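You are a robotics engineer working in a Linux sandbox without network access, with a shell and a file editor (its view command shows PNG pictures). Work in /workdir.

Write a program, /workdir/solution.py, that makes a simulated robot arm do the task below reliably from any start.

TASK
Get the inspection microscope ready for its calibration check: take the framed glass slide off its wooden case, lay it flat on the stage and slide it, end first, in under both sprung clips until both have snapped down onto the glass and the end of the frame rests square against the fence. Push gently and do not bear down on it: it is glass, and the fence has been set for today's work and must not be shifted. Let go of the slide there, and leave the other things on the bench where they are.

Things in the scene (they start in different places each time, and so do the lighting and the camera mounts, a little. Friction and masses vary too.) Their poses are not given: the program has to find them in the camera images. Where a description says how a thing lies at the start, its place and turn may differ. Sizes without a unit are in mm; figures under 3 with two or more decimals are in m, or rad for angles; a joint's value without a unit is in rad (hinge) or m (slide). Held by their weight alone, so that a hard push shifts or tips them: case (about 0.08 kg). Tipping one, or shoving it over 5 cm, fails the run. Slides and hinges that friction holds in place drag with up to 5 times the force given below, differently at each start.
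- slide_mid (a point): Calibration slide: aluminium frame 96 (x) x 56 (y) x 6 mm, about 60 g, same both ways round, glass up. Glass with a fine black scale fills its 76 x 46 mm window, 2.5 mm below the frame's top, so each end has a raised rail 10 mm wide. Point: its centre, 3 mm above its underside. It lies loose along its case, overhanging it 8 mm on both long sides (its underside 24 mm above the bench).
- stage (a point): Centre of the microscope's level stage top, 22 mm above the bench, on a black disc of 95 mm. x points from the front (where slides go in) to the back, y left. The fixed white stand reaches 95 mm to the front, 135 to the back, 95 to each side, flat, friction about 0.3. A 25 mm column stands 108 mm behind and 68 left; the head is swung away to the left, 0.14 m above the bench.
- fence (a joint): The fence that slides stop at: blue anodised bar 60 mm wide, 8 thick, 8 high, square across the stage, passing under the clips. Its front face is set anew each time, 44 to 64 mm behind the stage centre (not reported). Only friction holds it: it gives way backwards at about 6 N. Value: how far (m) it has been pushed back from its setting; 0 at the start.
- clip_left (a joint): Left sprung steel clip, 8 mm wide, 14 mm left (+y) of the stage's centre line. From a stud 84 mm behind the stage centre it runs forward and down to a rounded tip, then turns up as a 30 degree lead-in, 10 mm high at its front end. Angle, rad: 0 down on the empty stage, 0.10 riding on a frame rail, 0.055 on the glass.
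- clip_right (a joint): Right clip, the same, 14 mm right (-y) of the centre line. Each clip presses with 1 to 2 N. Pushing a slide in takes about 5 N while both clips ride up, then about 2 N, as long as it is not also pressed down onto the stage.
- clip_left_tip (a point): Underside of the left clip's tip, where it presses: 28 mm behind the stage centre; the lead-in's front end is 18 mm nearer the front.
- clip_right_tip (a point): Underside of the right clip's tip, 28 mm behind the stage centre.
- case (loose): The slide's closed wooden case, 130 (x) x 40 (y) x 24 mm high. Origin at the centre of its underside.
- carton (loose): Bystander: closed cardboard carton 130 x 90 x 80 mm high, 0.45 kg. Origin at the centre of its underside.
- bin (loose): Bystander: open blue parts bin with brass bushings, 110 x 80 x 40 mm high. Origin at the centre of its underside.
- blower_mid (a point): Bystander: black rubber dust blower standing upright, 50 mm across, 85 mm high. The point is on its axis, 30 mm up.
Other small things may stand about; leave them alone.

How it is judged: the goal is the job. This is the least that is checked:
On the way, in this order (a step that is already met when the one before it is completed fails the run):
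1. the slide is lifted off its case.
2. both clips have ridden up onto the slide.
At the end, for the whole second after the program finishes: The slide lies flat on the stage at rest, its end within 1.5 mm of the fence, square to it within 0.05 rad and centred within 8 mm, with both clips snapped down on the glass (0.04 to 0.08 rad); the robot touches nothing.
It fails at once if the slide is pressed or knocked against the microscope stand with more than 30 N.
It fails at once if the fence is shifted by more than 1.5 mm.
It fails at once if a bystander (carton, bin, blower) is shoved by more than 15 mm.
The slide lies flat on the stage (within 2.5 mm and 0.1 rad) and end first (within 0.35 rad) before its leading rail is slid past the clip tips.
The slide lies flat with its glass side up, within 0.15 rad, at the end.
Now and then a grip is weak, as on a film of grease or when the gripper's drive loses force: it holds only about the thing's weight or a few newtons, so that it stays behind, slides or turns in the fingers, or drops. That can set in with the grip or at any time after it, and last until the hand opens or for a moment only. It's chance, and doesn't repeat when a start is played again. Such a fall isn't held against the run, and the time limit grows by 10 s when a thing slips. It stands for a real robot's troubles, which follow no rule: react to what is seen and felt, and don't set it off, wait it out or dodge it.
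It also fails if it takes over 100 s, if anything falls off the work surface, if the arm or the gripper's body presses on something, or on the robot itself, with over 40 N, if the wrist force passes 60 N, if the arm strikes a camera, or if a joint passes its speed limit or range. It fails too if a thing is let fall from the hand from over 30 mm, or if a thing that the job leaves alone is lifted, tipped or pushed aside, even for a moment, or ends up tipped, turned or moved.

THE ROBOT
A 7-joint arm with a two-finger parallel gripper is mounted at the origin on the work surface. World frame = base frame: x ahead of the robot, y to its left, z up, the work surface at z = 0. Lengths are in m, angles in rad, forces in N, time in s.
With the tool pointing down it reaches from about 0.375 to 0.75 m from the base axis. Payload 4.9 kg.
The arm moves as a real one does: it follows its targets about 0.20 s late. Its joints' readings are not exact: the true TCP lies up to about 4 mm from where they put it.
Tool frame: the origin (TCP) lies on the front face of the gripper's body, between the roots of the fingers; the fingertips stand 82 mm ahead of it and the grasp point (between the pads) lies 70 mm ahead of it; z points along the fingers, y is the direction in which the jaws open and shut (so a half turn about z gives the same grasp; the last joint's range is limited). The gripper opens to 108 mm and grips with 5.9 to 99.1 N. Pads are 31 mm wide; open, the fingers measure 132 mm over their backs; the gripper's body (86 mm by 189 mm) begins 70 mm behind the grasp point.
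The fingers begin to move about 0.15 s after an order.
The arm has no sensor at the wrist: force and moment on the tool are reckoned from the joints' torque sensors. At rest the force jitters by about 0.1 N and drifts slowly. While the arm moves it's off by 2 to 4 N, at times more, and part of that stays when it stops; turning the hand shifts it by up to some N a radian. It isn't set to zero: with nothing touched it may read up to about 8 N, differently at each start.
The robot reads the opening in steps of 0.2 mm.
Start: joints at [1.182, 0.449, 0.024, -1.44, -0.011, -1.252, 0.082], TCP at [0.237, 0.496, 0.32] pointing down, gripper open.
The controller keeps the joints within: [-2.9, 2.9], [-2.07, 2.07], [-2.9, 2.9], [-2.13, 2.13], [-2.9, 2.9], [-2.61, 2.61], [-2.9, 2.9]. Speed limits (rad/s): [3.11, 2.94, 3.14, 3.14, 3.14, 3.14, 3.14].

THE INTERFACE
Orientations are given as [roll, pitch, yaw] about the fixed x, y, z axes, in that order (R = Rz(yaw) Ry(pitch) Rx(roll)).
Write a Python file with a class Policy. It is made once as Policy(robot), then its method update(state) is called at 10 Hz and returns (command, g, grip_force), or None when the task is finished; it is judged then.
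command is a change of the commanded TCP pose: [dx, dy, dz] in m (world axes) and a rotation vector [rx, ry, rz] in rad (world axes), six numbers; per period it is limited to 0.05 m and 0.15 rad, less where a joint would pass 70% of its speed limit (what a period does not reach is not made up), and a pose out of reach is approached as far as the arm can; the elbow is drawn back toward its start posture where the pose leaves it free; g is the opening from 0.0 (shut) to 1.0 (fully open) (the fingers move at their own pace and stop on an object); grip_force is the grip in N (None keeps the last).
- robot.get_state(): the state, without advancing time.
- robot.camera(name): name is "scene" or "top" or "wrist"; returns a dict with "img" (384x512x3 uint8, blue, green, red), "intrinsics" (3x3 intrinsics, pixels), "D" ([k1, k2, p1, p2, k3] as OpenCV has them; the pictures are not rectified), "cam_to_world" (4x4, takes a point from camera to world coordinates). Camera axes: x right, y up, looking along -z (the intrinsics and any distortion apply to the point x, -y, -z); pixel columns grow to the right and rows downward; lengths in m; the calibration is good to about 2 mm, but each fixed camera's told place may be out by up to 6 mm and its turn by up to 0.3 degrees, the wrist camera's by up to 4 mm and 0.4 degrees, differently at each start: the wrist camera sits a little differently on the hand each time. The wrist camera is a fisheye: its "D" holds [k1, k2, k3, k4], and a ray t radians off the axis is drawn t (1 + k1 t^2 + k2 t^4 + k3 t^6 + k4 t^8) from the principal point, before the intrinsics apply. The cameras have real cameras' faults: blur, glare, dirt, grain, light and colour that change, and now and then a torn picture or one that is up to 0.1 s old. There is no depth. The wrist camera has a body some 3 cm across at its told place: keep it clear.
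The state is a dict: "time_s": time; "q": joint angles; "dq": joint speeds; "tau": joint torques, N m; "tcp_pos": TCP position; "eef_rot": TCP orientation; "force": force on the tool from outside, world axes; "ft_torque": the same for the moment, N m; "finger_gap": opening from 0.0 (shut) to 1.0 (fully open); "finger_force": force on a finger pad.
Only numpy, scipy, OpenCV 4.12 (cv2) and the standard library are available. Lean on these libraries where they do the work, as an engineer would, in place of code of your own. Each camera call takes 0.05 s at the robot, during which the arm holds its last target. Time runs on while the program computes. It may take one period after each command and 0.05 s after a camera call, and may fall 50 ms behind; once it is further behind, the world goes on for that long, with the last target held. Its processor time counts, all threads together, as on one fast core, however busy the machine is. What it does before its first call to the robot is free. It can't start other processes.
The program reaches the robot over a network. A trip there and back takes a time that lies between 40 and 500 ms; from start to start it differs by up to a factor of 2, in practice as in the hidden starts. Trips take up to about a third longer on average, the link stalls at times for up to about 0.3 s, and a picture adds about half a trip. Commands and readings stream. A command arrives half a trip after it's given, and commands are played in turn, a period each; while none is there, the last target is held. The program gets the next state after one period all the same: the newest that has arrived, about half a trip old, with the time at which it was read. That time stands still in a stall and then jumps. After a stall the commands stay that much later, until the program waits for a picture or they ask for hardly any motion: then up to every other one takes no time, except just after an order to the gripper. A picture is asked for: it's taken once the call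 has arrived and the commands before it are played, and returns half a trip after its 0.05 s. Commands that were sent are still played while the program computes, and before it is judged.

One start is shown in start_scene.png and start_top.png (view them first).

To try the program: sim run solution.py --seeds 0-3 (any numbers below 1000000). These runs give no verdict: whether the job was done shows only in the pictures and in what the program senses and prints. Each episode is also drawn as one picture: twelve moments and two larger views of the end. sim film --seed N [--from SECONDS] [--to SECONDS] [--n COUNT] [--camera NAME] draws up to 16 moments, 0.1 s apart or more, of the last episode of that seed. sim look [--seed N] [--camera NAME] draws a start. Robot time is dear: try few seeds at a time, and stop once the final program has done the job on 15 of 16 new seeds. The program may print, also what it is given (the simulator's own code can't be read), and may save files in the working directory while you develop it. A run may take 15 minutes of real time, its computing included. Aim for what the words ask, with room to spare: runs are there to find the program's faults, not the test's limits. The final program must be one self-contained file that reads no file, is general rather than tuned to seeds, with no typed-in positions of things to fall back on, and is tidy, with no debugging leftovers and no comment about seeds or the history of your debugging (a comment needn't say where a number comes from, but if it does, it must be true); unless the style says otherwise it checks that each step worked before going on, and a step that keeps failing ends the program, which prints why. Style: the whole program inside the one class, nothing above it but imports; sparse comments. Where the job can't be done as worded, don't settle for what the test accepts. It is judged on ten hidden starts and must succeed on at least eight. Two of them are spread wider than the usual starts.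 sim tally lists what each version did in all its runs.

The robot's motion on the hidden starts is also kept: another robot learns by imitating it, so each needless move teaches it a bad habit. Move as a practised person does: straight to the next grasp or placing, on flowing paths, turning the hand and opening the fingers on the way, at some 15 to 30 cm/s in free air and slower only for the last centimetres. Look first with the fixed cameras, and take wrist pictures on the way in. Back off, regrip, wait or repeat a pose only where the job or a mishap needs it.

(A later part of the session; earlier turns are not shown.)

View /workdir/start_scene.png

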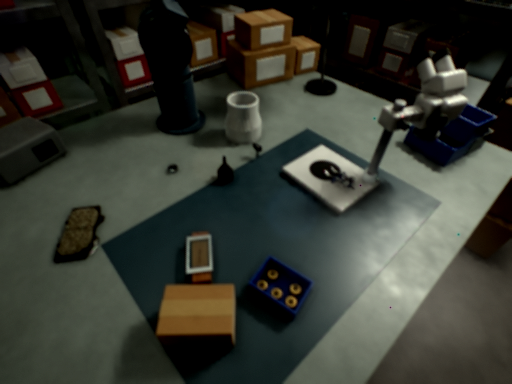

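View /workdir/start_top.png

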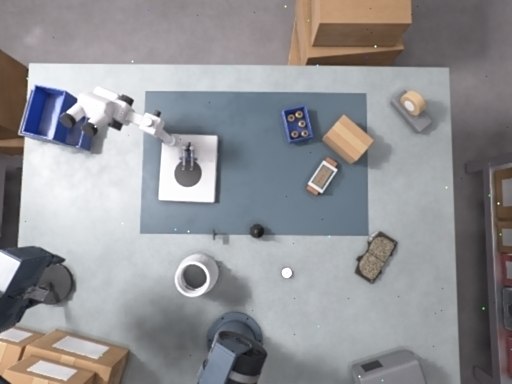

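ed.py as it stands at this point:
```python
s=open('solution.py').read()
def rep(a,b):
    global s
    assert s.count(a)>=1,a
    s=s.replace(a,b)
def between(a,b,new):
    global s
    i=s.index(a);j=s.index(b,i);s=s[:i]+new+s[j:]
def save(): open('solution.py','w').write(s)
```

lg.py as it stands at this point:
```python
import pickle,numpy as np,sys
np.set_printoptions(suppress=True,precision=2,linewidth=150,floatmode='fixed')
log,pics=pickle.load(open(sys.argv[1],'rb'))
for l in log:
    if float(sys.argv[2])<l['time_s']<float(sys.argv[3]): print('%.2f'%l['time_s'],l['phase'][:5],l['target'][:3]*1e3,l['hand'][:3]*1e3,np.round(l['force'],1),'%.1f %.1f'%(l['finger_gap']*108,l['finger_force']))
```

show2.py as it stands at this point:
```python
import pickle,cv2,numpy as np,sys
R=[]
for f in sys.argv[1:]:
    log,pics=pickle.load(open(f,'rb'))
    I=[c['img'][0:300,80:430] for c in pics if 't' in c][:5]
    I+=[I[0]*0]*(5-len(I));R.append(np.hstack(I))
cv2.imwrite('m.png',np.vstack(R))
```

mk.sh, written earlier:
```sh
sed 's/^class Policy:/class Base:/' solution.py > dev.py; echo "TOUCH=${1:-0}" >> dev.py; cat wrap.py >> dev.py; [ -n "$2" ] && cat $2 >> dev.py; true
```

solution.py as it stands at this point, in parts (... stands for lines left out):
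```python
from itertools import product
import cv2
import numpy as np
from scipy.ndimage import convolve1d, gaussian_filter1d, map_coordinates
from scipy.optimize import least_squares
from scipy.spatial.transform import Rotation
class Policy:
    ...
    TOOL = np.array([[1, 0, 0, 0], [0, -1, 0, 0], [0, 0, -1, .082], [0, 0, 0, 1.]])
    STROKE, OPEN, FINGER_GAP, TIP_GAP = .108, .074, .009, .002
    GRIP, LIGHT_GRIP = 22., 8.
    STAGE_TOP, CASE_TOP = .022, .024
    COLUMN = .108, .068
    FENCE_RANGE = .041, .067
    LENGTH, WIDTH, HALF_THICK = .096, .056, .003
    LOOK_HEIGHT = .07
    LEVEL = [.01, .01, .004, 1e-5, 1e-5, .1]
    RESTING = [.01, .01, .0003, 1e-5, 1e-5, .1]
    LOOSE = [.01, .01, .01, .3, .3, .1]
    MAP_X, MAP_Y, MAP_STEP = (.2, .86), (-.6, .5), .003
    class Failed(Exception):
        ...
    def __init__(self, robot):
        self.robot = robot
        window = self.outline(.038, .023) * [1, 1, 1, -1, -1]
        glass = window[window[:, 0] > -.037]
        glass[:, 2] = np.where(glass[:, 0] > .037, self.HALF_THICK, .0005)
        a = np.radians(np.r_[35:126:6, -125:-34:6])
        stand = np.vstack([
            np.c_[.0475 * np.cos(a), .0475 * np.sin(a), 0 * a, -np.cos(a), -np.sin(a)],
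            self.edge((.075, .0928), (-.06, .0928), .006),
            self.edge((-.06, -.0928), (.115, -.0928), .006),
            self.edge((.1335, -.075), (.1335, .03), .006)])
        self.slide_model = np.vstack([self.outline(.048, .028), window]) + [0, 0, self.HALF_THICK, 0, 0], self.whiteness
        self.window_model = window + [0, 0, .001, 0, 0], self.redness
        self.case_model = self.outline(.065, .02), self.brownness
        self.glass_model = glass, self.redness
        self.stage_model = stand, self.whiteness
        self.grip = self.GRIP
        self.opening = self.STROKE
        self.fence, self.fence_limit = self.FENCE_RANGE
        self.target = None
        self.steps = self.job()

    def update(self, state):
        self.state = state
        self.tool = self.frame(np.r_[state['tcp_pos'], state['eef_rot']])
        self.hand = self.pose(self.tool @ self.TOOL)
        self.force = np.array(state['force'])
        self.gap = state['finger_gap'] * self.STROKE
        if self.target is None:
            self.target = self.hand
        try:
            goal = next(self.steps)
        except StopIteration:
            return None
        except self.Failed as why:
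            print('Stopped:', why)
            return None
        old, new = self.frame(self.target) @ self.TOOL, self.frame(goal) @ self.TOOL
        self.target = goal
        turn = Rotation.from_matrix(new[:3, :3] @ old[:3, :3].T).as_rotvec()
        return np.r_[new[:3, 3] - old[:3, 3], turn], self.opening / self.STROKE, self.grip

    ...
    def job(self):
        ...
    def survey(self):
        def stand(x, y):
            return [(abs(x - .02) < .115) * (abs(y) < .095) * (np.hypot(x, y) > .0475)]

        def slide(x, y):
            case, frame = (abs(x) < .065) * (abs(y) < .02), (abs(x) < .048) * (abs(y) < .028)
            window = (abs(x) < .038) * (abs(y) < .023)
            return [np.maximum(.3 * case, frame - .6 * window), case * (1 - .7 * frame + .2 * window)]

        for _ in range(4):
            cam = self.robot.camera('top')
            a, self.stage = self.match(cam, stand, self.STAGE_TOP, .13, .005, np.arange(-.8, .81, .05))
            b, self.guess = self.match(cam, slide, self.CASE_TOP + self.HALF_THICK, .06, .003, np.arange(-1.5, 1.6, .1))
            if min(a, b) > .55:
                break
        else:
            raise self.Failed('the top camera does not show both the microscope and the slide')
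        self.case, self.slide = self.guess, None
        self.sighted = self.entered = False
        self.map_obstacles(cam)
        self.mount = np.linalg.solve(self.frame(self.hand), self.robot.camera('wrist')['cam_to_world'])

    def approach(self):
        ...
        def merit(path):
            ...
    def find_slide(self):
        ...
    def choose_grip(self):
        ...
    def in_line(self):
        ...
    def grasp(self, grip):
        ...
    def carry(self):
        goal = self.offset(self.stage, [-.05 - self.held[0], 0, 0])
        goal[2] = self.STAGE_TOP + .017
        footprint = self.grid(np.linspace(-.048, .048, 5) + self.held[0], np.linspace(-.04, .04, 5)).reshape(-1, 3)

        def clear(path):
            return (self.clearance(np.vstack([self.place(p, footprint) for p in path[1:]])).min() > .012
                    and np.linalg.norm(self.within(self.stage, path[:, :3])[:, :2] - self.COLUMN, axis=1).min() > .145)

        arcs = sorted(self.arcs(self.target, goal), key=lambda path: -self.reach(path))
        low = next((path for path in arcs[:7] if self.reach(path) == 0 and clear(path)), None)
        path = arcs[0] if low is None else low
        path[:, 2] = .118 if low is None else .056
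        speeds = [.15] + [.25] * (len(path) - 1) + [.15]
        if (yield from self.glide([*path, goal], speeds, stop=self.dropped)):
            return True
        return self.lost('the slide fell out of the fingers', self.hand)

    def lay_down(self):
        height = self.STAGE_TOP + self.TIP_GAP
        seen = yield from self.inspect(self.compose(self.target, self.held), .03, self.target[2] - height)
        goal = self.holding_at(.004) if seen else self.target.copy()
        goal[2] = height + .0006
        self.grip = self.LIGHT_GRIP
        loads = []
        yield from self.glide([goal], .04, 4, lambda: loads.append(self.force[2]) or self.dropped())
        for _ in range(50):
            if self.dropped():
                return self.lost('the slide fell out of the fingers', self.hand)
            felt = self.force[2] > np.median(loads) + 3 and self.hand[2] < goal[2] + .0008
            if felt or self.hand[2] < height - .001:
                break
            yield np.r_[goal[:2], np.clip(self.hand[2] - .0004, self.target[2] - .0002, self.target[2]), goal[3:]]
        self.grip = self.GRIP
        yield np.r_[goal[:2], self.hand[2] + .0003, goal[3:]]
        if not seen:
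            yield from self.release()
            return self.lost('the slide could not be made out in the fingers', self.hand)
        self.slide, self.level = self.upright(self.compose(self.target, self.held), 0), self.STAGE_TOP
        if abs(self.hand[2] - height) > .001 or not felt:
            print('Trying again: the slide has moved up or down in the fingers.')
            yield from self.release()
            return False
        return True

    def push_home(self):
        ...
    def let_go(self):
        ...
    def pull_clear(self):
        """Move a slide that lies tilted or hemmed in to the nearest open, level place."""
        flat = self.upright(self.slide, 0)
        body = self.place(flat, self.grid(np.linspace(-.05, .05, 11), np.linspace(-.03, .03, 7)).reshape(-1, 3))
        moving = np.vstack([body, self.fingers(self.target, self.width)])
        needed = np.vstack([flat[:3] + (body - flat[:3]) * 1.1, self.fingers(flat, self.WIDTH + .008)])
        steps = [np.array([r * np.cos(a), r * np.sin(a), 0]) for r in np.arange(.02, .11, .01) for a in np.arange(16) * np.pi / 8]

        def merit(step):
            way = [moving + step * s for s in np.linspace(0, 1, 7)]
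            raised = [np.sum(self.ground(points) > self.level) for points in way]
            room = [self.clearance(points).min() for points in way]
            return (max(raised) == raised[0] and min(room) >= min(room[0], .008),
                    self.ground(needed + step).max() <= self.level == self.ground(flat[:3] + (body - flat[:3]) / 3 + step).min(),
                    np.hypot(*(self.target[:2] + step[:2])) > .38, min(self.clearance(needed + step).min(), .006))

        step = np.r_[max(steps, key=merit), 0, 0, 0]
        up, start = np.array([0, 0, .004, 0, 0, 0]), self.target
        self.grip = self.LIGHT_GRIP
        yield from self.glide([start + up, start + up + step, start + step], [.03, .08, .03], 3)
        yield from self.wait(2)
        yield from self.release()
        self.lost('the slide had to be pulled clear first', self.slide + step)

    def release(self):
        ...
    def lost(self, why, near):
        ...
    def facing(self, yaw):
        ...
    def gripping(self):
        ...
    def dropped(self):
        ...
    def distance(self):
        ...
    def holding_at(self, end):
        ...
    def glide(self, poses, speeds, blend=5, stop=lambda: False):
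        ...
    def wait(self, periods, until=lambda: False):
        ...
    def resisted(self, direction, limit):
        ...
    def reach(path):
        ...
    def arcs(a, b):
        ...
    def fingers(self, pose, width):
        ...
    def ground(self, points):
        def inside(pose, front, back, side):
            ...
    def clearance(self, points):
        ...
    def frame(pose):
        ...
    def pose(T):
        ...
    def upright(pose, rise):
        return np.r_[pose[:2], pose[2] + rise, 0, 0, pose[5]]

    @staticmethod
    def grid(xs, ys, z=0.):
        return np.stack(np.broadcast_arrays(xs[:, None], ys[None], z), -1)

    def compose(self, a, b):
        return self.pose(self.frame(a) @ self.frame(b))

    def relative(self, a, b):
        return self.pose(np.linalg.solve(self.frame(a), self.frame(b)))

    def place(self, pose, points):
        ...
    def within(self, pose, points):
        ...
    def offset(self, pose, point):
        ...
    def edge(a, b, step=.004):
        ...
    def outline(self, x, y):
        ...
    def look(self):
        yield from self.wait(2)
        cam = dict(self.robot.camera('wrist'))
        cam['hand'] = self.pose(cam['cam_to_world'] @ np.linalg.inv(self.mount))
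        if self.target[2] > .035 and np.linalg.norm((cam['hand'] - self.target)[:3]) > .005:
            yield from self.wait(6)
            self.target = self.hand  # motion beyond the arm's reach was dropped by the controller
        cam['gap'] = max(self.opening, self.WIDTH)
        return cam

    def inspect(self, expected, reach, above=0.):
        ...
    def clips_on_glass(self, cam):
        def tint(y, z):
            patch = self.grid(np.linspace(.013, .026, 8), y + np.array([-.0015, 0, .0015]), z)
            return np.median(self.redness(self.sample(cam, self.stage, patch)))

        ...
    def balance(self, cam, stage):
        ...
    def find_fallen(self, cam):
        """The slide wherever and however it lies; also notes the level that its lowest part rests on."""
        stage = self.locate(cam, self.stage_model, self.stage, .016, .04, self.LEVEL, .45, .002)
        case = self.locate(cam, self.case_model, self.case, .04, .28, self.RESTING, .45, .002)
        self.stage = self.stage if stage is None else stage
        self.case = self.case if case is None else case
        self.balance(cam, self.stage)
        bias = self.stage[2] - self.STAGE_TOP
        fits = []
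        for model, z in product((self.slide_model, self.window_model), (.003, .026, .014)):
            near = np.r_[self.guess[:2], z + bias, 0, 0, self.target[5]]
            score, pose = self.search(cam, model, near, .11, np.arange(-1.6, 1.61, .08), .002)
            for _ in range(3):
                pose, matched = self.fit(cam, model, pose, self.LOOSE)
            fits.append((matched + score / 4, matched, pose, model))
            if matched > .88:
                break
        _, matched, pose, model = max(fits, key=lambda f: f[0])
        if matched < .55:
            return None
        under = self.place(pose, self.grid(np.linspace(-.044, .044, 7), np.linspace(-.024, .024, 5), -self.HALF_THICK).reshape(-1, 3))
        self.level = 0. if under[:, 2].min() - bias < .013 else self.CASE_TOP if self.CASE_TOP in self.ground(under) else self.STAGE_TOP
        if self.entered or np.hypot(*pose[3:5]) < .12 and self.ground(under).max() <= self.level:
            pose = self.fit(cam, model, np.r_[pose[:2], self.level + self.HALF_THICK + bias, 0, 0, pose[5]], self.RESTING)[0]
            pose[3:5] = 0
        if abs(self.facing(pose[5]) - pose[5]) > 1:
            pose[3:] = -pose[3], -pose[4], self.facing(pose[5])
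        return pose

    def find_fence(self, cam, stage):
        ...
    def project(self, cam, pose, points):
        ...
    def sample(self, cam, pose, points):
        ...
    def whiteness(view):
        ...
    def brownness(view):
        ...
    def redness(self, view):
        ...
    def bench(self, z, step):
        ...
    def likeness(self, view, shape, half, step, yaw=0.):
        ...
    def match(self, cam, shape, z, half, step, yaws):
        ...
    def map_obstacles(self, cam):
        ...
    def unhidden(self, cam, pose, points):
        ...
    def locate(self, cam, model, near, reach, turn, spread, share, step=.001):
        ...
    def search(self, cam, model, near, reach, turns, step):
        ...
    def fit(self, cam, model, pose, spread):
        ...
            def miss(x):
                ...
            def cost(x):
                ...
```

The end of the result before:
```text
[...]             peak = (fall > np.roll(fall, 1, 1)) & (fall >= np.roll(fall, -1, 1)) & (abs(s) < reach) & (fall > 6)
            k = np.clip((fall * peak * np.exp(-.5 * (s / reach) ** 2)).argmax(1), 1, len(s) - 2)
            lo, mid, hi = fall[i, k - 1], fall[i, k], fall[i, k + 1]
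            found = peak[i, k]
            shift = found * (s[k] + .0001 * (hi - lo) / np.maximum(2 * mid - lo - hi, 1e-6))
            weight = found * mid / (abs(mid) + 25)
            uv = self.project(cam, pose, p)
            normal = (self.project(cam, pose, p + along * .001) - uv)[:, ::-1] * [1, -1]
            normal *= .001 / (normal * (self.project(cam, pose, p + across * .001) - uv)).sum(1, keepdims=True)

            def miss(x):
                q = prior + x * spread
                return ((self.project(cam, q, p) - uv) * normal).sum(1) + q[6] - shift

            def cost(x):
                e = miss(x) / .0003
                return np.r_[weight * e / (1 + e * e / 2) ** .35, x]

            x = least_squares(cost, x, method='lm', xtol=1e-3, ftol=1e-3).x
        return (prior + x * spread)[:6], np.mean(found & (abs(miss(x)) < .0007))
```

```bash
cd /workdir; mv d/* old/; python3 - <<'E'
from ed import *
between("        goal[2] = height + .0006","        self.grip = self.GRIP\n        yield np.r_[goal[:2], self.hand",'''        goal[2] = height + .0035
        unloaded = []

        def watch():
            unloaded.append(self.force[2])
            return self.dropped()

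        yield from self.glide([goal], .04, 3, watch)
        for _ in range(60):
            if self.dropped():
                return self.lost('the slide fell out of the fingers', self.hand)
            above = self.hand[2] - height
            felt = above < .004 and self.force[2] > np.median(unloaded) + 3.2
            if felt or above < -.001:
                break
            if above < .0033:
                self.grip = self.LIGHT_GRIP
            # The arm is stiff and answers late: how far the target leads the hand bounds the touch.
            lead = np.clip(.6 * above, .0004, .0012)
            yield np.r_[goal[:2], np.clip(self.hand[2] - lead, self.target[2] - .0003, self.target[2]), goal[3:]]
''')
rep("if abs(self.hand[2] - height) > .001 or not felt:","if above > .001 or not felt:")
rep('''        self.tool = self.frame(np.r_[state['tcp_pos'], state['eef_rot']])
        self.hand = self.pose(self.tool @ self.TOOL)
''','''        self.hand = self.pose(self.frame(np.r_[state['tcp_pos'], state['eef_rot']]) @ self.TOOL)
''')
rep("    LEVEL = [","    # How far a fit may move each part of a pose.\n    LEVEL = [")
rep("        stand = np.vstack([\n","        stand = np.vstack([  # the rim is rounded, so the top looks a little smaller than the stand\n")
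rep("        self.target = None\n","        self.target = self.slide = None\n        self.sighted = self.entered = False\n")
rep("        self.case, self.slide = self.guess, None\n        self.sighted = self.entered = False\n","        self.case = self.guess\n")
rep("self.target = self.hand  # motion beyond the arm's reach was dropped by the controller","self.target = self.hand  # the controller does not make up motion it could not reach")
rep('''        under = self.place(pose, self.grid(np.linspace(-.044, .044, 7), np.linspace(-.024, .024, 5), -self.HALF_THICK).reshape(-1, 3))
        self.level = 0. if under[:, 2].min() - bias < .013 else self.CASE_TOP if self.CASE_TOP in self.ground(under) else self.STAGE_TOP
''','''        under = self.place(pose, self.patch(.044, .024) - [0, 0, self.HALF_THICK])
        if under[:, 2].min() - bias < .013:
            self.level = 0.
        else:
            self.level = self.CASE_TOP if self.CASE_TOP in self.ground(under) else self.STAGE_TOP
''')
rep("self.grid(np.linspace(-.05, .05, 11), np.linspace(-.03, .03, 7)).reshape(-1, 3)","self.patch(.05, .03)")
rep("self.grid(np.linspace(-.048, .048, 5) + self.held[0], np.linspace(-.04, .04, 5)).reshape(-1, 3)","self.patch(.048, .04) + [self.held[0], 0, 0]")
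rep("    def compose(",'''    def patch(self, x, y):
        return self.grid(np.linspace(-x, x, 11), np.linspace(-y, y, 7)).reshape(-1, 3)

    def compose(''')
rep("            patch = self.grid(np.linspace(.013","            spot = self.grid(np.linspace(.013");rep("self.sample(cam, self.stage, patch)","self.sample(cam, self.stage, spot)")
save()
E
sh mk.sh 0; sim run dev.py --seeds 50-51 | grep -v drawn; python3 lg.py $(ls d/*|head -1) 8.5 14
```

```text
seed 50: ran (21.67 s, 0.37 s of it while the program computed)
  peaks (forces smoothed over 0.04 s; joint_speed as a share of its limit): {'wrist_N': 6.55, 'joint_speed': 0.22}
  printed:
      4.9 find_slide [ 570.19 -333.16   28.03    0.     -0.   -146.1 ] hand z 99.00
      10.2 lay_down fence 48.6 gap 47.65 held [-0.8  -1.71  1.82  0.68 -0.66 -7.35] rel [-47.05  -5.28  18.03  -0.     0.    17.45] stage z 23.4
      14.4 lay_down [488.75 148.77  26.12   0.     0.   274.32] hand z 23.98
      16.6 push_home fence 48.6 gap 4.70 held [-1.11 -1.78  1.87  0.07 -0.05 -2.86] rel [-4.1  -0.38  3.07 -0.    0.    2.63] stage z 23.1
      18.7 let_go fence 48.5 gap 0.33 held [-3.19 -1.87  1.18  0.1   2.78 -1.37] rel [ 0.17 -0.29  3.01 -0.    0.    3.05] stage z 22.8
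    Done: the slide is 0.3 mm from the fence, -0.3 mm off centre, 0.003 rad askew.
    d/20195_4767.pkl
seed 51: ran (19.17 s, 0.47 s of it while the program computed)
  peaks (forces smoothed over 0.04 s; joint_speed as a share of its limit): {'wrist_N': 10.27, 'joint_speed': 0.22}
  printed:
      4.3 find_slide [ 488.25 -219.18   24.08    0.     -0.   -145.12] hand z 98.45
      8.7 lay_down fence 59.8 gap 57.35 held [-1.04  1.22 -1.82  0.17  0.27  7.5 ] rel [-45.55  -4.66  18.02  -0.     0.    29.06] stage z 20.1
      12.0 lay_down [ 483.6   101.06   22.56    0.      0.   -172.04] hand z 23.97
      14.6 push_home fence 59.2 gap 4.49 held [-1.    1.32 -2.08  0.08  0.03  5.58] rel [ 6.71 -0.19  3.03 -0.    0.   -2.86] stage z 19.3
      16.4 let_go fence 59.1 gap 0.06 held [-2.05  1.22 -2.15  0.04  0.75  7.72] rel [11.04 -0.15  3.02 -0.    0.    2.24] stage z 19.3
    Done: the slide is 0.1 mm from the fence, -0.1 mm off centre, 0.002 rad askew.
    d/20193_4765.pkl
2 run
8.55 lay_d [481.81  96.29  39.00] [481.56  91.03  45.96] [-0.50 -0.70  0.30] 55.6 22.0
8.65 lay_d [482.02  96.57  38.06] [481.84  94.11  42.17] [-0.30 -2.00  1.70] 55.6 22.0
9.06 lay_d [482.65  97.39  35.25] [482.01  96.09  39.27] [ 1.00 -2.80  1.80] 55.6 22.0
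9.16 lay_d [483.50  98.50  31.50] [481.99  96.15  39.23] [ 1.40 -2.70  1.70] 55.6 22.0
9.26 lay_d [484.15  99.35  28.62] [482.07  96.28  39.03] [ 1.50 -2.80  1.70] 55.6 22.0
9.36 lay_d [484.39  99.66  27.56] [482.34  96.67  37.98] [-0.50 -1.90  1.20] 55.6 22.0
9.46 lay_d [484.40  99.68  27.50] [482.62  97.12  35.50] [-0.10 -0.90  0.60] 55.6 22.0
9.56 lay_d [484.40  99.68  27.50] [482.83  97.40  32.14] [-1.90 -0.70 -0.20] 55.6 22.0
9.66 lay_d [484.40  99.68  27.50] [483.40  98.13  29.42] [-1.70 -1.00  1.20] 55.6 22.0
9.76 lay_d [484.40  99.68  27.20] [483.82  98.96  28.03] [-1.20 -1.10  1.20] 55.6 22.0
9.86 lay_d [484.40  99.68  26.90] [484.06  99.87  27.68] [-0.20 -0.90  1.70] 55.6 22.0
9.96 lay_d [484.40  99.68  26.60] [484.35 100.23  27.57] [-0.80 -0.80  2.10] 55.6 22.0
10.06 lay_d [484.40  99.68  26.30] [484.70 100.18  27.48] [-1.40 -1.00  2.10] 55.6 22.0
10.16 lay_d [484.40  99.68  26.07] [484.85 100.02  27.27] [-0.50 -1.30  2.00] 55.6 22.0
10.26 lay_d [484.40  99.68  25.77] [484.63  99.84  26.95] [-1.40 -1.00  1.40] 55.6 22.0
10.36 lay_d [484.40  99.68  25.47] [484.55  99.76  26.66] [-1.30 -1.10  1.10] 56.0 8.0
10.46 lay_d [484.40  99.68  25.22] [484.52  99.72  26.42] [-1.20 -0.90  0.80] 56.0 8.0
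10.56 lay_d [484.40  99.68  24.99] [484.51  99.71  26.19] [-0.60 -0.90  1.20] 56.0 8.0
10.66 lay_d [484.40  99.68  24.79] [484.52  99.70  25.97] [-0.50 -0.90  1.10] 56.0 8.0
10.76 lay_d [484.40  99.68  24.70] [484.54  99.72  25.75] [-0.40 -0.50  1.80] 56.0 8.0
10.86 lay_d [484.40  99.68  24.62] [484.56  99.72  25.55] [-0.50 -0.30  1.60] 56.0 8.0
10.96 lay_d [484.40  99.68  24.54] [484.58  99.73  25.36] [-0.80 -0.70  1.90] 56.0 8.0
11.06 lay_d [484.40  99.68  24.47] [484.58  99.72  25.18] [-0.20 -0.10  2.00] 56.0 8.0
11.16 lay_d [484.40  99.68  24.40] [484.56  99.71  25.01] [ 0.40 -0.40  2.60] 56.0 8.0
11.26 lay_d [484.40  99.68  24.32] [484.51  99.70  24.80] [ 0.50 -0.40  3.00] 56.0 8.0
11.36 lay_d [484.40  99.68  24.25] [484.47  99.68  24.65] [-0.10 -0.70  2.50] 56.0 8.0
11.46 lay_d [484.40  99.68  24.11] [484.44  99.67  24.51] [-0.00 -0.30  2.20] 56.0 8.0
11.56 lay_d [484.40  99.68  23.97] [484.41  99.66  24.37] [-0.40 -0.70  2.40] 56.0 8.0
11.66 lay_d [484.40  99.68  23.85] [484.40  99.65  24.25] [-0.60 -0.50  2.50] 56.0 8.0
11.76 lay_d [484.40  99.68  23.75] [484.41  99.65  24.15] [-0.90 -0.70  4.80] 56.0 8.0
11.86 lay_d [484.40  99.68  24.39] [484.41  99.65  24.09] [-1.60 -0.60  8.90] 56.0 8.0
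11.96 push_ [484.74  99.62  24.39] [484.41  99.64  23.97] [-1.40 -0.30  8.70] 56.0 8.0
12.06 push_ [485.97  99.41  24.39] [484.42  99.64  23.89] [-2.20 -0.60 12.20] 55.8 22.0
12.16 push_ [488.10  99.04  24.39] [484.42  99.64  23.91] [-1.70 -0.70 10.40] 55.8 22.0
12.26 push_ [490.56  98.61  24.39] [484.47  99.64  23.95] [-1.00 -0.80  7.00] 55.8 22.0
12.36 push_ [493.02  98.18  24.39] [484.58  99.57  23.91] [-1.40 -0.10  8.70] 55.8 22.0
12.46 push_ [495.48  97.75  24.39] [485.50  99.35  24.18] [-0.50 -0.70  0.70] 55.8 22.0
12.56 push_ [497.95  97.32  24.39] [487.56  99.08  24.48] [-0.20 -1.40  0.40] 55.8 22.0
12.66 push_ [500.41  96.90  24.39] [489.90  98.70  24.46] [-1.20 -2.20  1.00] 55.8 22.0
12.76 push_ [502.87  96.47  24.39] [492.25  98.26  24.37] [-0.40 -1.40  2.30] 55.8 22.0
12.86 push_ [505.34  96.04  24.39] [494.68  97.84  24.35] [-0.50 -0.50 -0.10] 55.8 22.0
12.96 push_ [507.80  95.61  24.39] [497.14  97.43  24.36] [-0.50  0.30  0.30] 55.8 22.0
13.06 push_ [510.26  95.18  24.39] [498.84  97.02  24.18] [-2.60  1.10 -0.30] 55.8 22.0
13.16 push_ [512.73  94.76  24.39] [501.21  96.62  24.13] [-2.10  2.30  0.30] 55.8 22.0
13.26 push_ [515.19  94.33  24.39] [503.74  96.21  24.18] [-4.40  1.40 -0.20] 55.8 22.0
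13.36 push_ [517.65  93.90  24.39] [506.04  95.78  24.16] [-5.90  1.10  0.40] 55.8 22.0
13.46 push_ [520.12  93.47  24.39] [509.70  95.38  24.35] [-0.30  0.10 -1.30] 55.8 22.0
13.56 push_ [522.58  93.04  24.39] [512.46  94.90  24.45] [-0.60 -0.60 -3.00] 55.8 22.0
13.66 push_ [525.04  92.62  24.39] [514.64  94.44  24.39] [-1.50 -0.10 -2.10] 55.8 22.0
13.76 push_ [527.51  92.19  24.39] [517.01  94.04  24.40] [-1.60 -1.00 -2.10] 55.8 22.0
13.86 push_ [529.97  91.76  24.39] [520.16  93.61  24.55] [ 1.90  0.30 -0.80] 55.8 22.0
13.96 push_ [532.34  91.35  24.39] [521.73  93.17  24.45] [-0.80  0.20 -1.80] 55.8 22.0
```

```bash
cd /workdir; python3 - <<'E'
from ed import *
rep('''        for _ in range(60):
            if self.dropped():''','''        for _ in range(60):
            if watch():''')
save()
E
sim run solution.py --seeds 1000-1007 | tee r1.txt
```

```text
seed 1000: ran (28.2 s, 3.73 s of it while the program computed)
  peaks (forces smoothed over 0.04 s; joint_speed as a share of its limit): {'wrist_N': 15.92, 'joint_speed': 0.24}
  printed:
    Trying again: the slide fell out of the fingers.
    Trying again: the slide slipped in the fingers.
    Done: the slide is 0.2 mm from the fence, 0.0 mm off centre, 0.005 rad askew.
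seed 1001: ran (20.62 s, 1.38 s of it while the program computed)
  peaks (forces smoothed over 0.04 s; joint_speed as a share of its limit): {'wrist_N': 7.44, 'joint_speed': 0.22}
  printed:
    Done: the slide is 0.5 mm from the fence, -0.1 mm off centre, -0.001 rad askew.
seed 1002: ran (21.1 s, 1.27 s of it while the program computed)
  peaks (forces smoothed over 0.04 s; joint_speed as a share of its limit): {'wrist_N': 6.67, 'joint_speed': 0.25}
  printed:
    Done: the slide is 0.1 mm from the fence, -0.1 mm off centre, -0.000 rad askew.
seed 1003: ran (21.44 s, 1.02 s of it while the program computed)
  peaks (forces smoothed over 0.04 s; joint_speed as a share of its limit): {'wrist_N': 5.94, 'joint_speed': 0.21}
  printed:
    Done: the slide is 0.3 mm from the fence, -0.1 mm off centre, -0.001 rad askew.
seed 1004: ran (19.21 s, 0.38 s of it while the program computed)
  peaks (forces smoothed over 0.04 s; joint_speed as a share of its limit): {'wrist_N': 6.15, 'joint_speed': 0.22}
  printed:
    Done: the slide is 0.4 mm from the fence, -0.1 mm off centre, -0.000 rad askew.
seed 1005: ran (21.34 s, 0.3 s of it while the program computed)
  peaks (forces smoothed over 0.04 s; joint_speed as a share of its limit): {'wrist_N': 10.09, 'joint_speed': 0.19}
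  printed:
    Done: the slide is 0.2 mm from the fence, -0.2 mm off centre, 0.002 rad askew.
seed 1006: ran (20.27 s, 0.36 s of it while the program computed)
  peaks (forces smoothed over 0.04 s; joint_speed as a share of its limit): {'wrist_N': 6.22, 'joint_speed': 0.23}
  printed:
    Done: the slide is 0.1 mm from the fence, -0.2 mm off centre, 0.001 rad askew.
seed 1007: ran (20.06 s, 0.36 s of it while the program computed)
  peaks (forces smoothed over 0.04 s; joint_speed as a share of its limit): {'wrist_N': 8.09, 'joint_speed': 0.22}
  printed:
    Done: the slide is 0.1 mm from the fence, -0.1 mm off centre, -0.002 rad askew.
seed 1000 drawn, picture: /workdir/pics/film_52_1000.png
seed 1001 drawn, picture: /workdir/pics/film_52_1001.png
seed 1002 drawn, picture: /workdir/pics/film_52_1002.png
seed 1003 drawn, picture: /workdir/pics/film_52_1003.png
seed 1004 drawn, picture: /workdir/pics/film_52_1004.png
seed 1005 drawn, picture: /workdir/pics/film_52_1005.png
seed 1006 drawn, picture: /workdir/pics/film_52_1006.png
seed 1007 drawn, picture: /workdir/pics/film_52_1007.png
8 run
```

View /workdir/pics/film_52_1000.png

```bash
cd /workdir; sim run solution.py --seeds 1008-1015 | tee r2.txt | grep -v drawn; python3 - <<'E'
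import cv2,glob,numpy as np
F=sorted(glob.glob('pics/film_*_10[01][0-9].png'),key=lambda f:f[-8:]);print(len(F))
I=[cv2.imread(f) for f in F]
O=[cv2.resize(i[800:960,235:355],None,fx=2.1,fy=2.1,interpolation=cv2.INTER_CUBIC) for i in I]
cv2.imwrite('m.png',np.vstack([np.hstack(O[:8]),np.hstack(O[8:])]))
O=[np.vstack([i[0:225,0:300],i[450:675,900:1200]]) for i in I]
cv2.imwrite('m2.png',np.vstack([np.hstack(O[k:k+4]) for k in range(0,16,4)]))
E
```

View /workdir/m.png

View /workdir/m2.png

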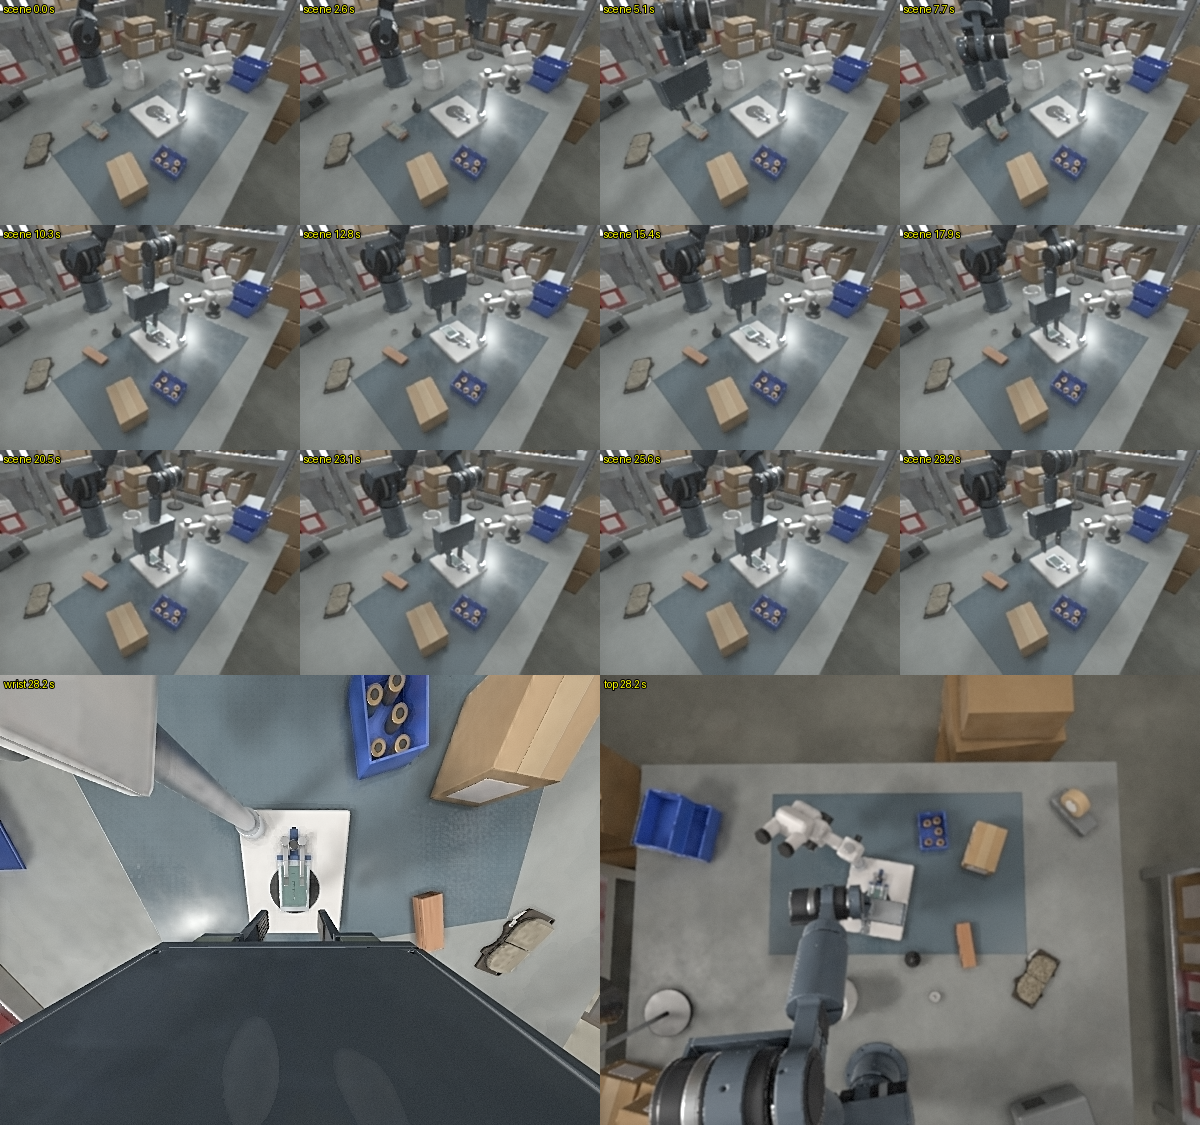

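```text
seed 1008: ran (21.3 s, 0.49 s of it while the program computed)
  peaks (forces smoothed over 0.04 s; joint_speed as a share of its limit): {'wrist_N': 7.81, 'joint_speed': 0.22}
  printed:
    Done: the slide is 0.6 mm from the fence, -0.1 mm off centre, -0.001 rad askew.
seed 1009: ran (21.41 s, 0.51 s of it while the program computed)
  peaks (forces smoothed over 0.04 s; joint_speed as a share of its limit): {'wrist_N': 6.59, 'joint_speed': 0.21}
  printed:
    Done: the slide is 0.1 mm from the fence, -0.0 mm off centre, -0.002 rad askew.
seed 1010: ran (20.52 s, 0.42 s of it while the program computed)
  peaks (forces smoothed over 0.04 s; joint_speed as a share of its limit): {'wrist_N': 5.75, 'joint_speed': 0.2}
  printed:
    Done: the slide is 0.3 mm from the fence, -0.1 mm off centre, 0.001 rad askew.
seed 1011: ran (19.42 s, 0.5 s of it while the program computed)
  peaks (forces smoothed over 0.04 s; joint_speed as a share of its limit): {'wrist_N': 9.98, 'joint_speed': 0.26}
  printed:
    Done: the slide is 0.9 mm from the fence, -0.2 mm off centre, 0.020 rad askew.
seed 1012: ran (19.86 s, 0.31 s of it while the program computed)
  peaks (forces smoothed over 0.04 s; joint_speed as a share of its limit): {'wrist_N': 10.96, 'joint_speed': 0.2}
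  printed:
    Done: the slide is 0.5 mm from the fence, -0.1 mm off centre, 0.000 rad askew.
seed 1013: ran (21.52 s, 0.51 s of it while the program computed)
  peaks (forces smoothed over 0.04 s; joint_speed as a share of its limit): {'wrist_N': 11.21, 'joint_speed': 0.22}
  printed:
    Done: the slide is 0.3 mm from the fence, -0.1 mm off centre, 0.006 rad askew.
seed 1014: ran (20.76 s, 0.4 s of it while the program computed)
  peaks (forces smoothed over 0.04 s; joint_speed as a share of its limit): {'wrist_N': 6.69, 'joint_speed': 0.21}
  printed:
    Done: the slide is 0.8 mm from the fence, -0.2 mm off centre, -0.001 rad askew.
seed 1015: ran (21.75 s, 0.55 s of it while the program computed)
  peaks (forces smoothed over 0.04 s; joint_speed as a share of its limit): {'wrist_N': 6.42, 'joint_speed': 0.31}
  printed:
    Trying again: the slide has moved up or down in the fingers.
    Done: the slide is 0.4 mm from the fence, -0.5 mm off centre, 0.001 rad askew.
8 run
16
```

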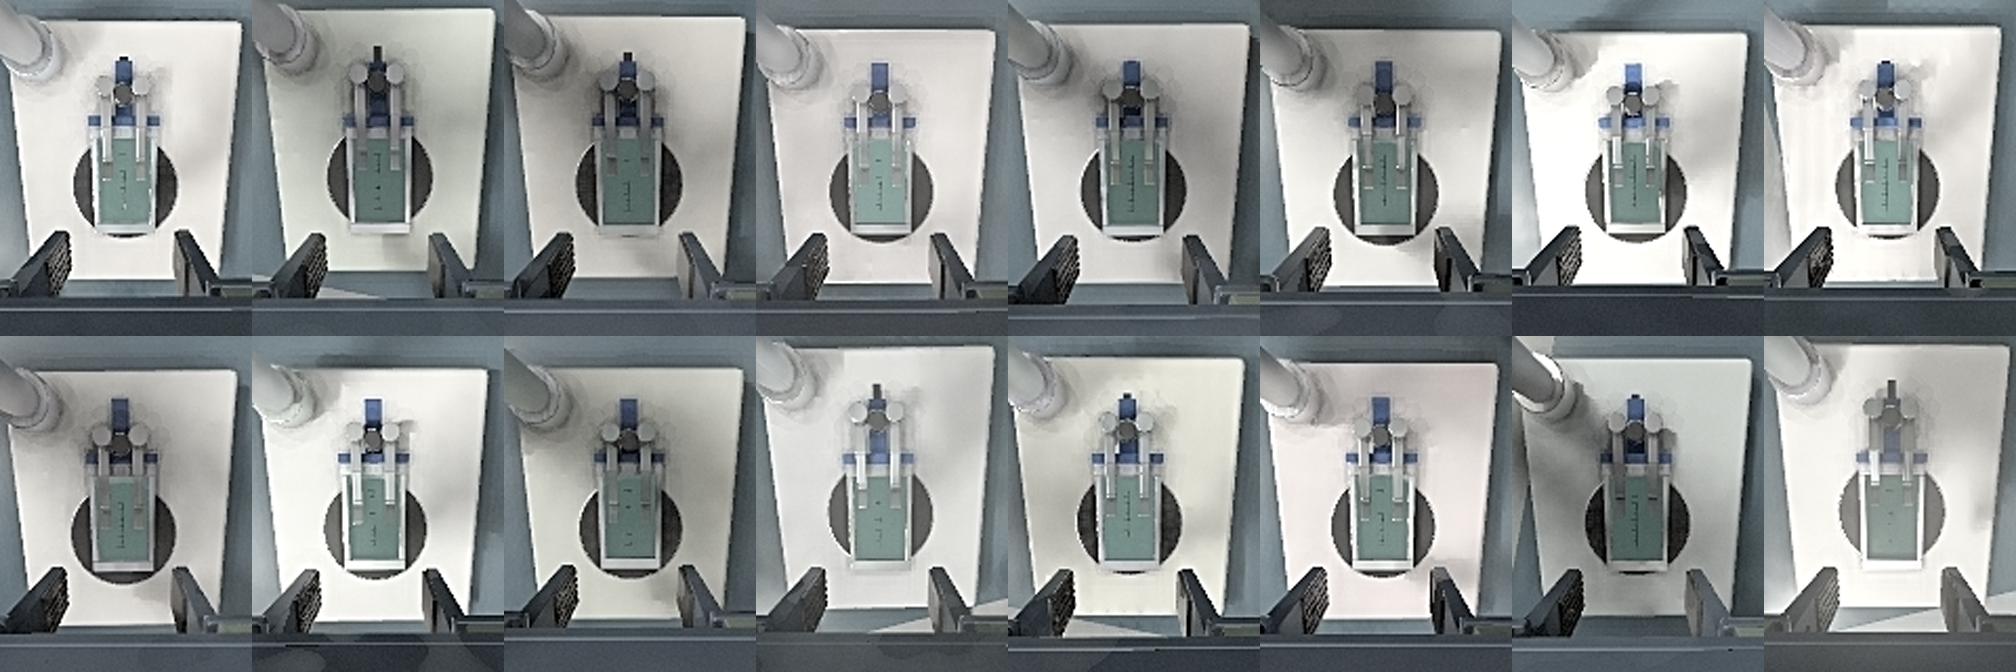

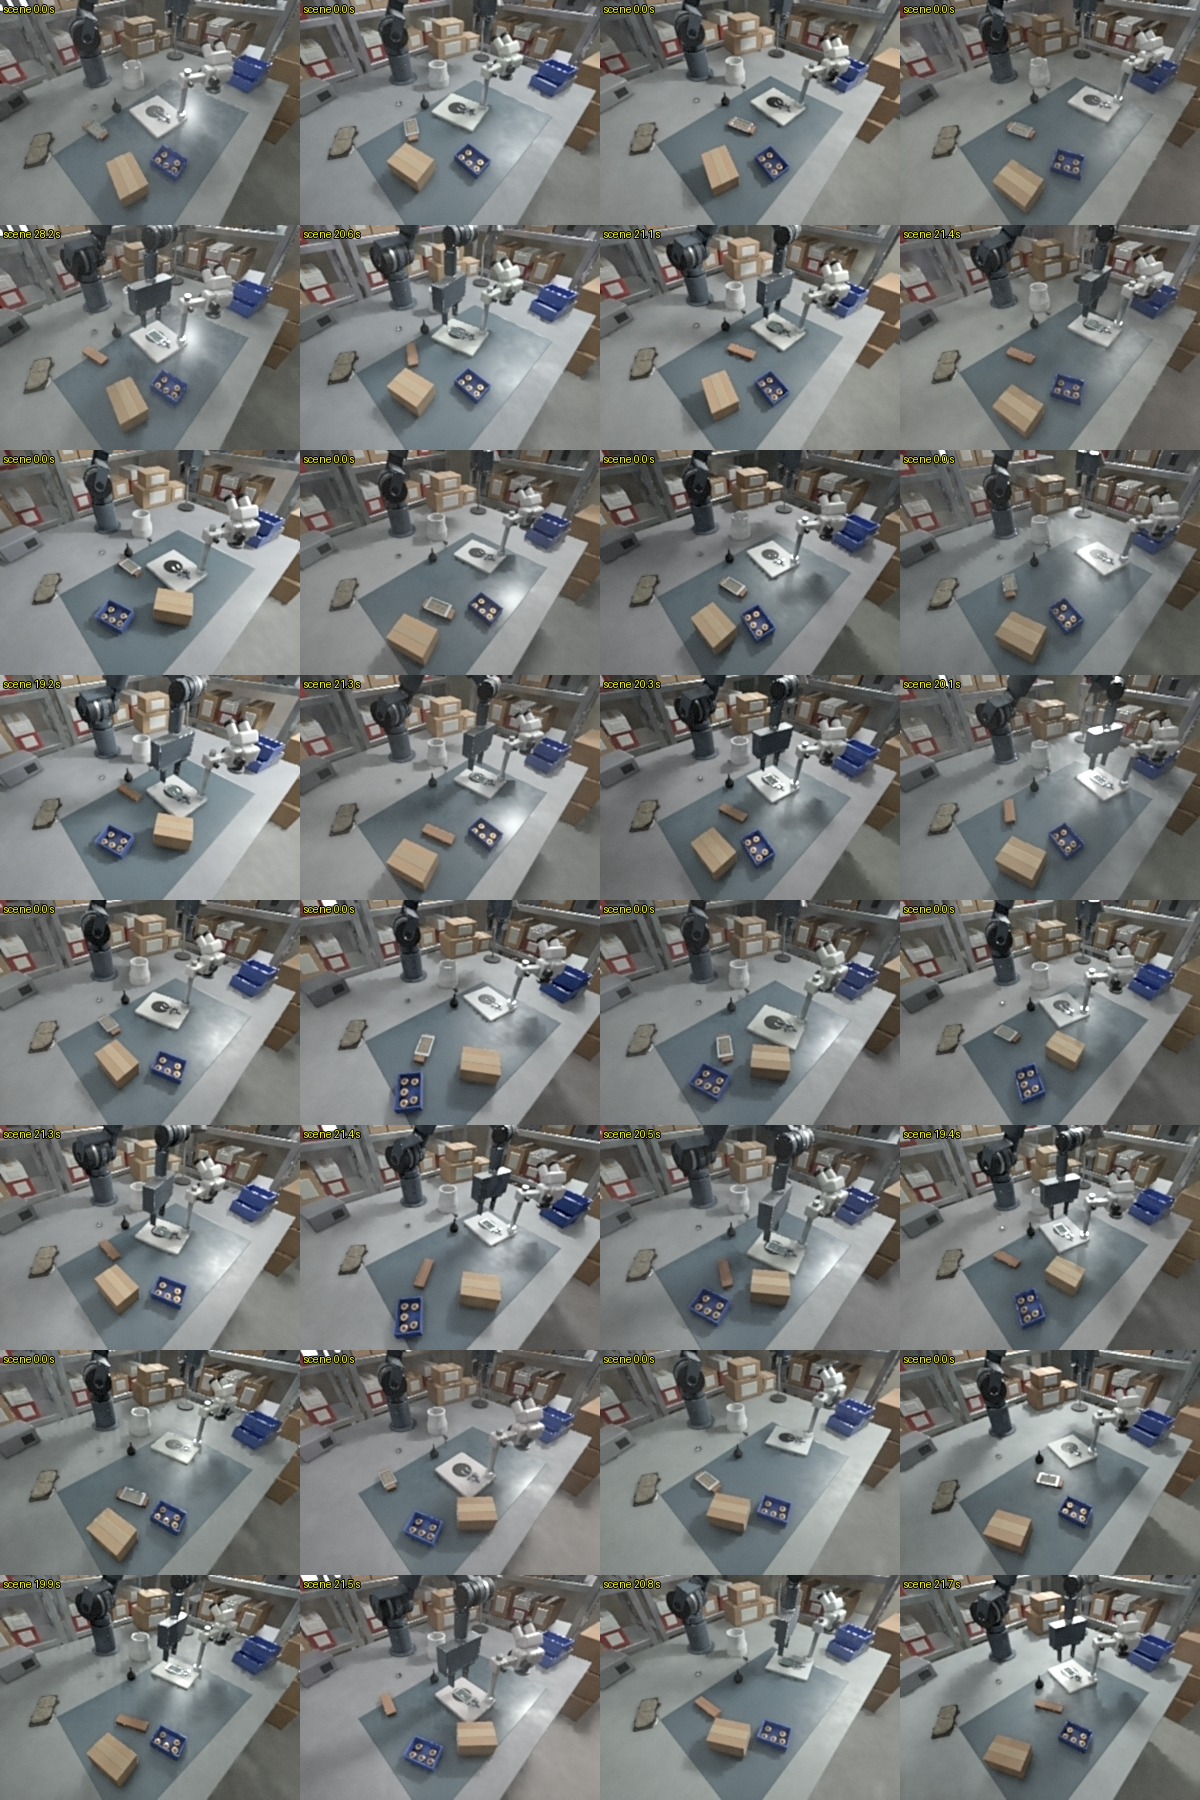

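```bash
cd /workdir; sim tally | tail -25; grep -n -i -e '#' -e 'open(' -e seed solution.py; wc -l solution.py
```

```text
versions 1-3: 14 runs
version 4, dev.py: 3 runs, on seeds 1-3; peak wrist force 18 N, highest fall 0 mm, largest shift of a thing to be left alone 0 mm
version 5, dev.py: 6 runs, on seeds 2-7; peak wrist force 18 N, highest fall 0 mm, largest shift of a thing to be left alone 0 mm
version 6, dev.py: 4 runs, on seeds 30-33; peak wrist force 17 N, highest fall 32 mm, largest shift of a thing to be left alone 66 mm
version 7, dev.py: 4 runs, on seeds 34-37; peak wrist force 12 N, highest fall 35 mm, largest shift of a thing to be left alone 0 mm
version 8, dev.py: 1 runs, on seeds 38; peak wrist force 11 N, highest fall 0 mm, largest shift of a thing to be left alone 0 mm
version 9, dev.py: 1 runs, on seeds 40; peak wrist force 6 N, highest fall 4 mm, largest shift of a thing to be left alone 0 mm
version 10, dev.py: 1 runs, on seeds 41; peak wrist force 9 N, highest fall 7 mm, largest shift of a thing to be left alone 0 mm
version 11, dev.py: 1 runs, on seeds 42; peak wrist force 6 N, highest fall 3 mm, largest shift of a thing to be left alone 0 mm
version 12, dev.py: 1 runs, on seeds 43; peak wrist force 13 N, highest fall 3 mm, largest shift of a thing to be left alone 0 mm
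version 13, dev.py: 6 runs, on seeds 102,106-107,112,118,121; peak wrist force 12 N, highest fall 0 mm, largest shift of a thing to be left alone 0 mm
version 14, dev.py: 2 runs, on seeds 50-51; peak wrist force 10 N, highest fall 0 mm, largest shift of a thing to be left alone 0 mm
version 15, solution.py as it stands: 16 runs, on seeds 1000-1015; peak wrist force 16 N, highest fall 0 mm, largest shift of a thing to be left alone 0 mm
21:    # How far a fit may move each part of a pose.
36:        stand = np.vstack([  # the rim is rounded, so the top looks a little smaller than the stand
72:    # The job
231:            # The arm is stiff and answers late: how far the target leads the hand bounds the touch.
337:    # Motion
377:    # Surroundings
396:    # Geometry
450:    # Vision
458:            self.target = self.hand  # the controller does not make up motion it could not reach
536:        # The side turned to the camera widens the band, so the other edge is the true one.
672 solution.py
```

```bash
cd /workdir; rm -f d/*; cat > inj.py <<'E'

class Policy(Policy):
    n=0
    def update(s,st):
        r=super().update(st)
        if r is not None and s.n<2 and s.phase=='carry' and s.within(s.stage,s.target[:3])[1]>-.135:
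            s.n+=1; return r[0],.062/.108,r[2]
        return r
    def choose_grip(s):
        g=super().choose_grip();print('  grip',g[0][0]*1e3,g[0][1],g[1],'level',s.level);return g
E
sh mk.sh 0 inj.py; sim run dev.py --seeds 33 | grep -v 'fence.*gap'; sim tally | tail -2; python3 show2.py d/*
```

View /workdir/m.png

```text
seed 33: ran (42.64 s, 2.12 s of it while the program computed)
  peaks (forces smoothed over 0.04 s; joint_speed as a share of its limit): {'wrist_N': 8.58, 'joint_speed': 0.28}
  printed:
      4.0 find_slide [ 565.52 -117.47   27.07    0.     -0.   -383.4 ] hand z 98.31
      grip [ 565.52 -117.47   26.      0.      0.   -383.4 ] 0.056 True level 0.024
    Trying again: the slide fell out of the fingers.
      8.8 find_slide [ 525.56  -14.63    5.6     0.      0.   -201.  ] hand z 96.64
      grip [ 525.56  -14.63    2.      0.      0.   1369.8 ] 0.096 False level 0.0
    Trying again: the slide had to be pulled clear first.
      17.6 find_slide [ 547.21  -15.75    2.87    0.      0.   -204.17] hand z 98.34
      grip [ 547.21  -15.75    2.      0.      0.   1366.62] 0.096 False level 0.0
    Trying again: the slide had to be pulled clear first.
      27.2 find_slide [ 632.77  -51.23    3.16    0.      0.   -209.74] hand z 98.14
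      grip [ 632.77  -51.23    2.      0.      0.   -209.74] 0.056 True level 0.0
      35.8 lay_down [ 494.88  124.53   23.23    0.      0.   -157.31] hand z 23.72
    Done: the slide is 0.4 mm from the fence, -0.3 mm off centre, -0.003 rad askew.
    d/20460_22197.pkl
seed 33 drawn, picture: /workdir/pics/film_61_33.png
1 run
version 15, solution.py as it stands: 16 runs, on seeds 1000-1015; peak wrist force 16 N, highest fall 0 mm, largest shift of a thing to be left alone 0 mm
version 16, dev.py: 1 runs, on seeds 33; peak wrist force 9 N, highest fall 22 mm, largest shift of a thing to be left alone 0 mm
```

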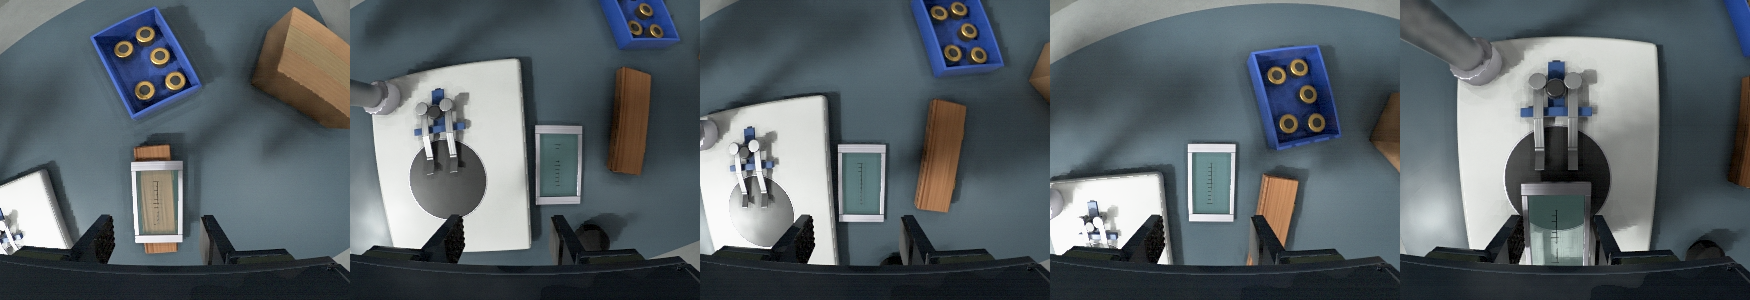

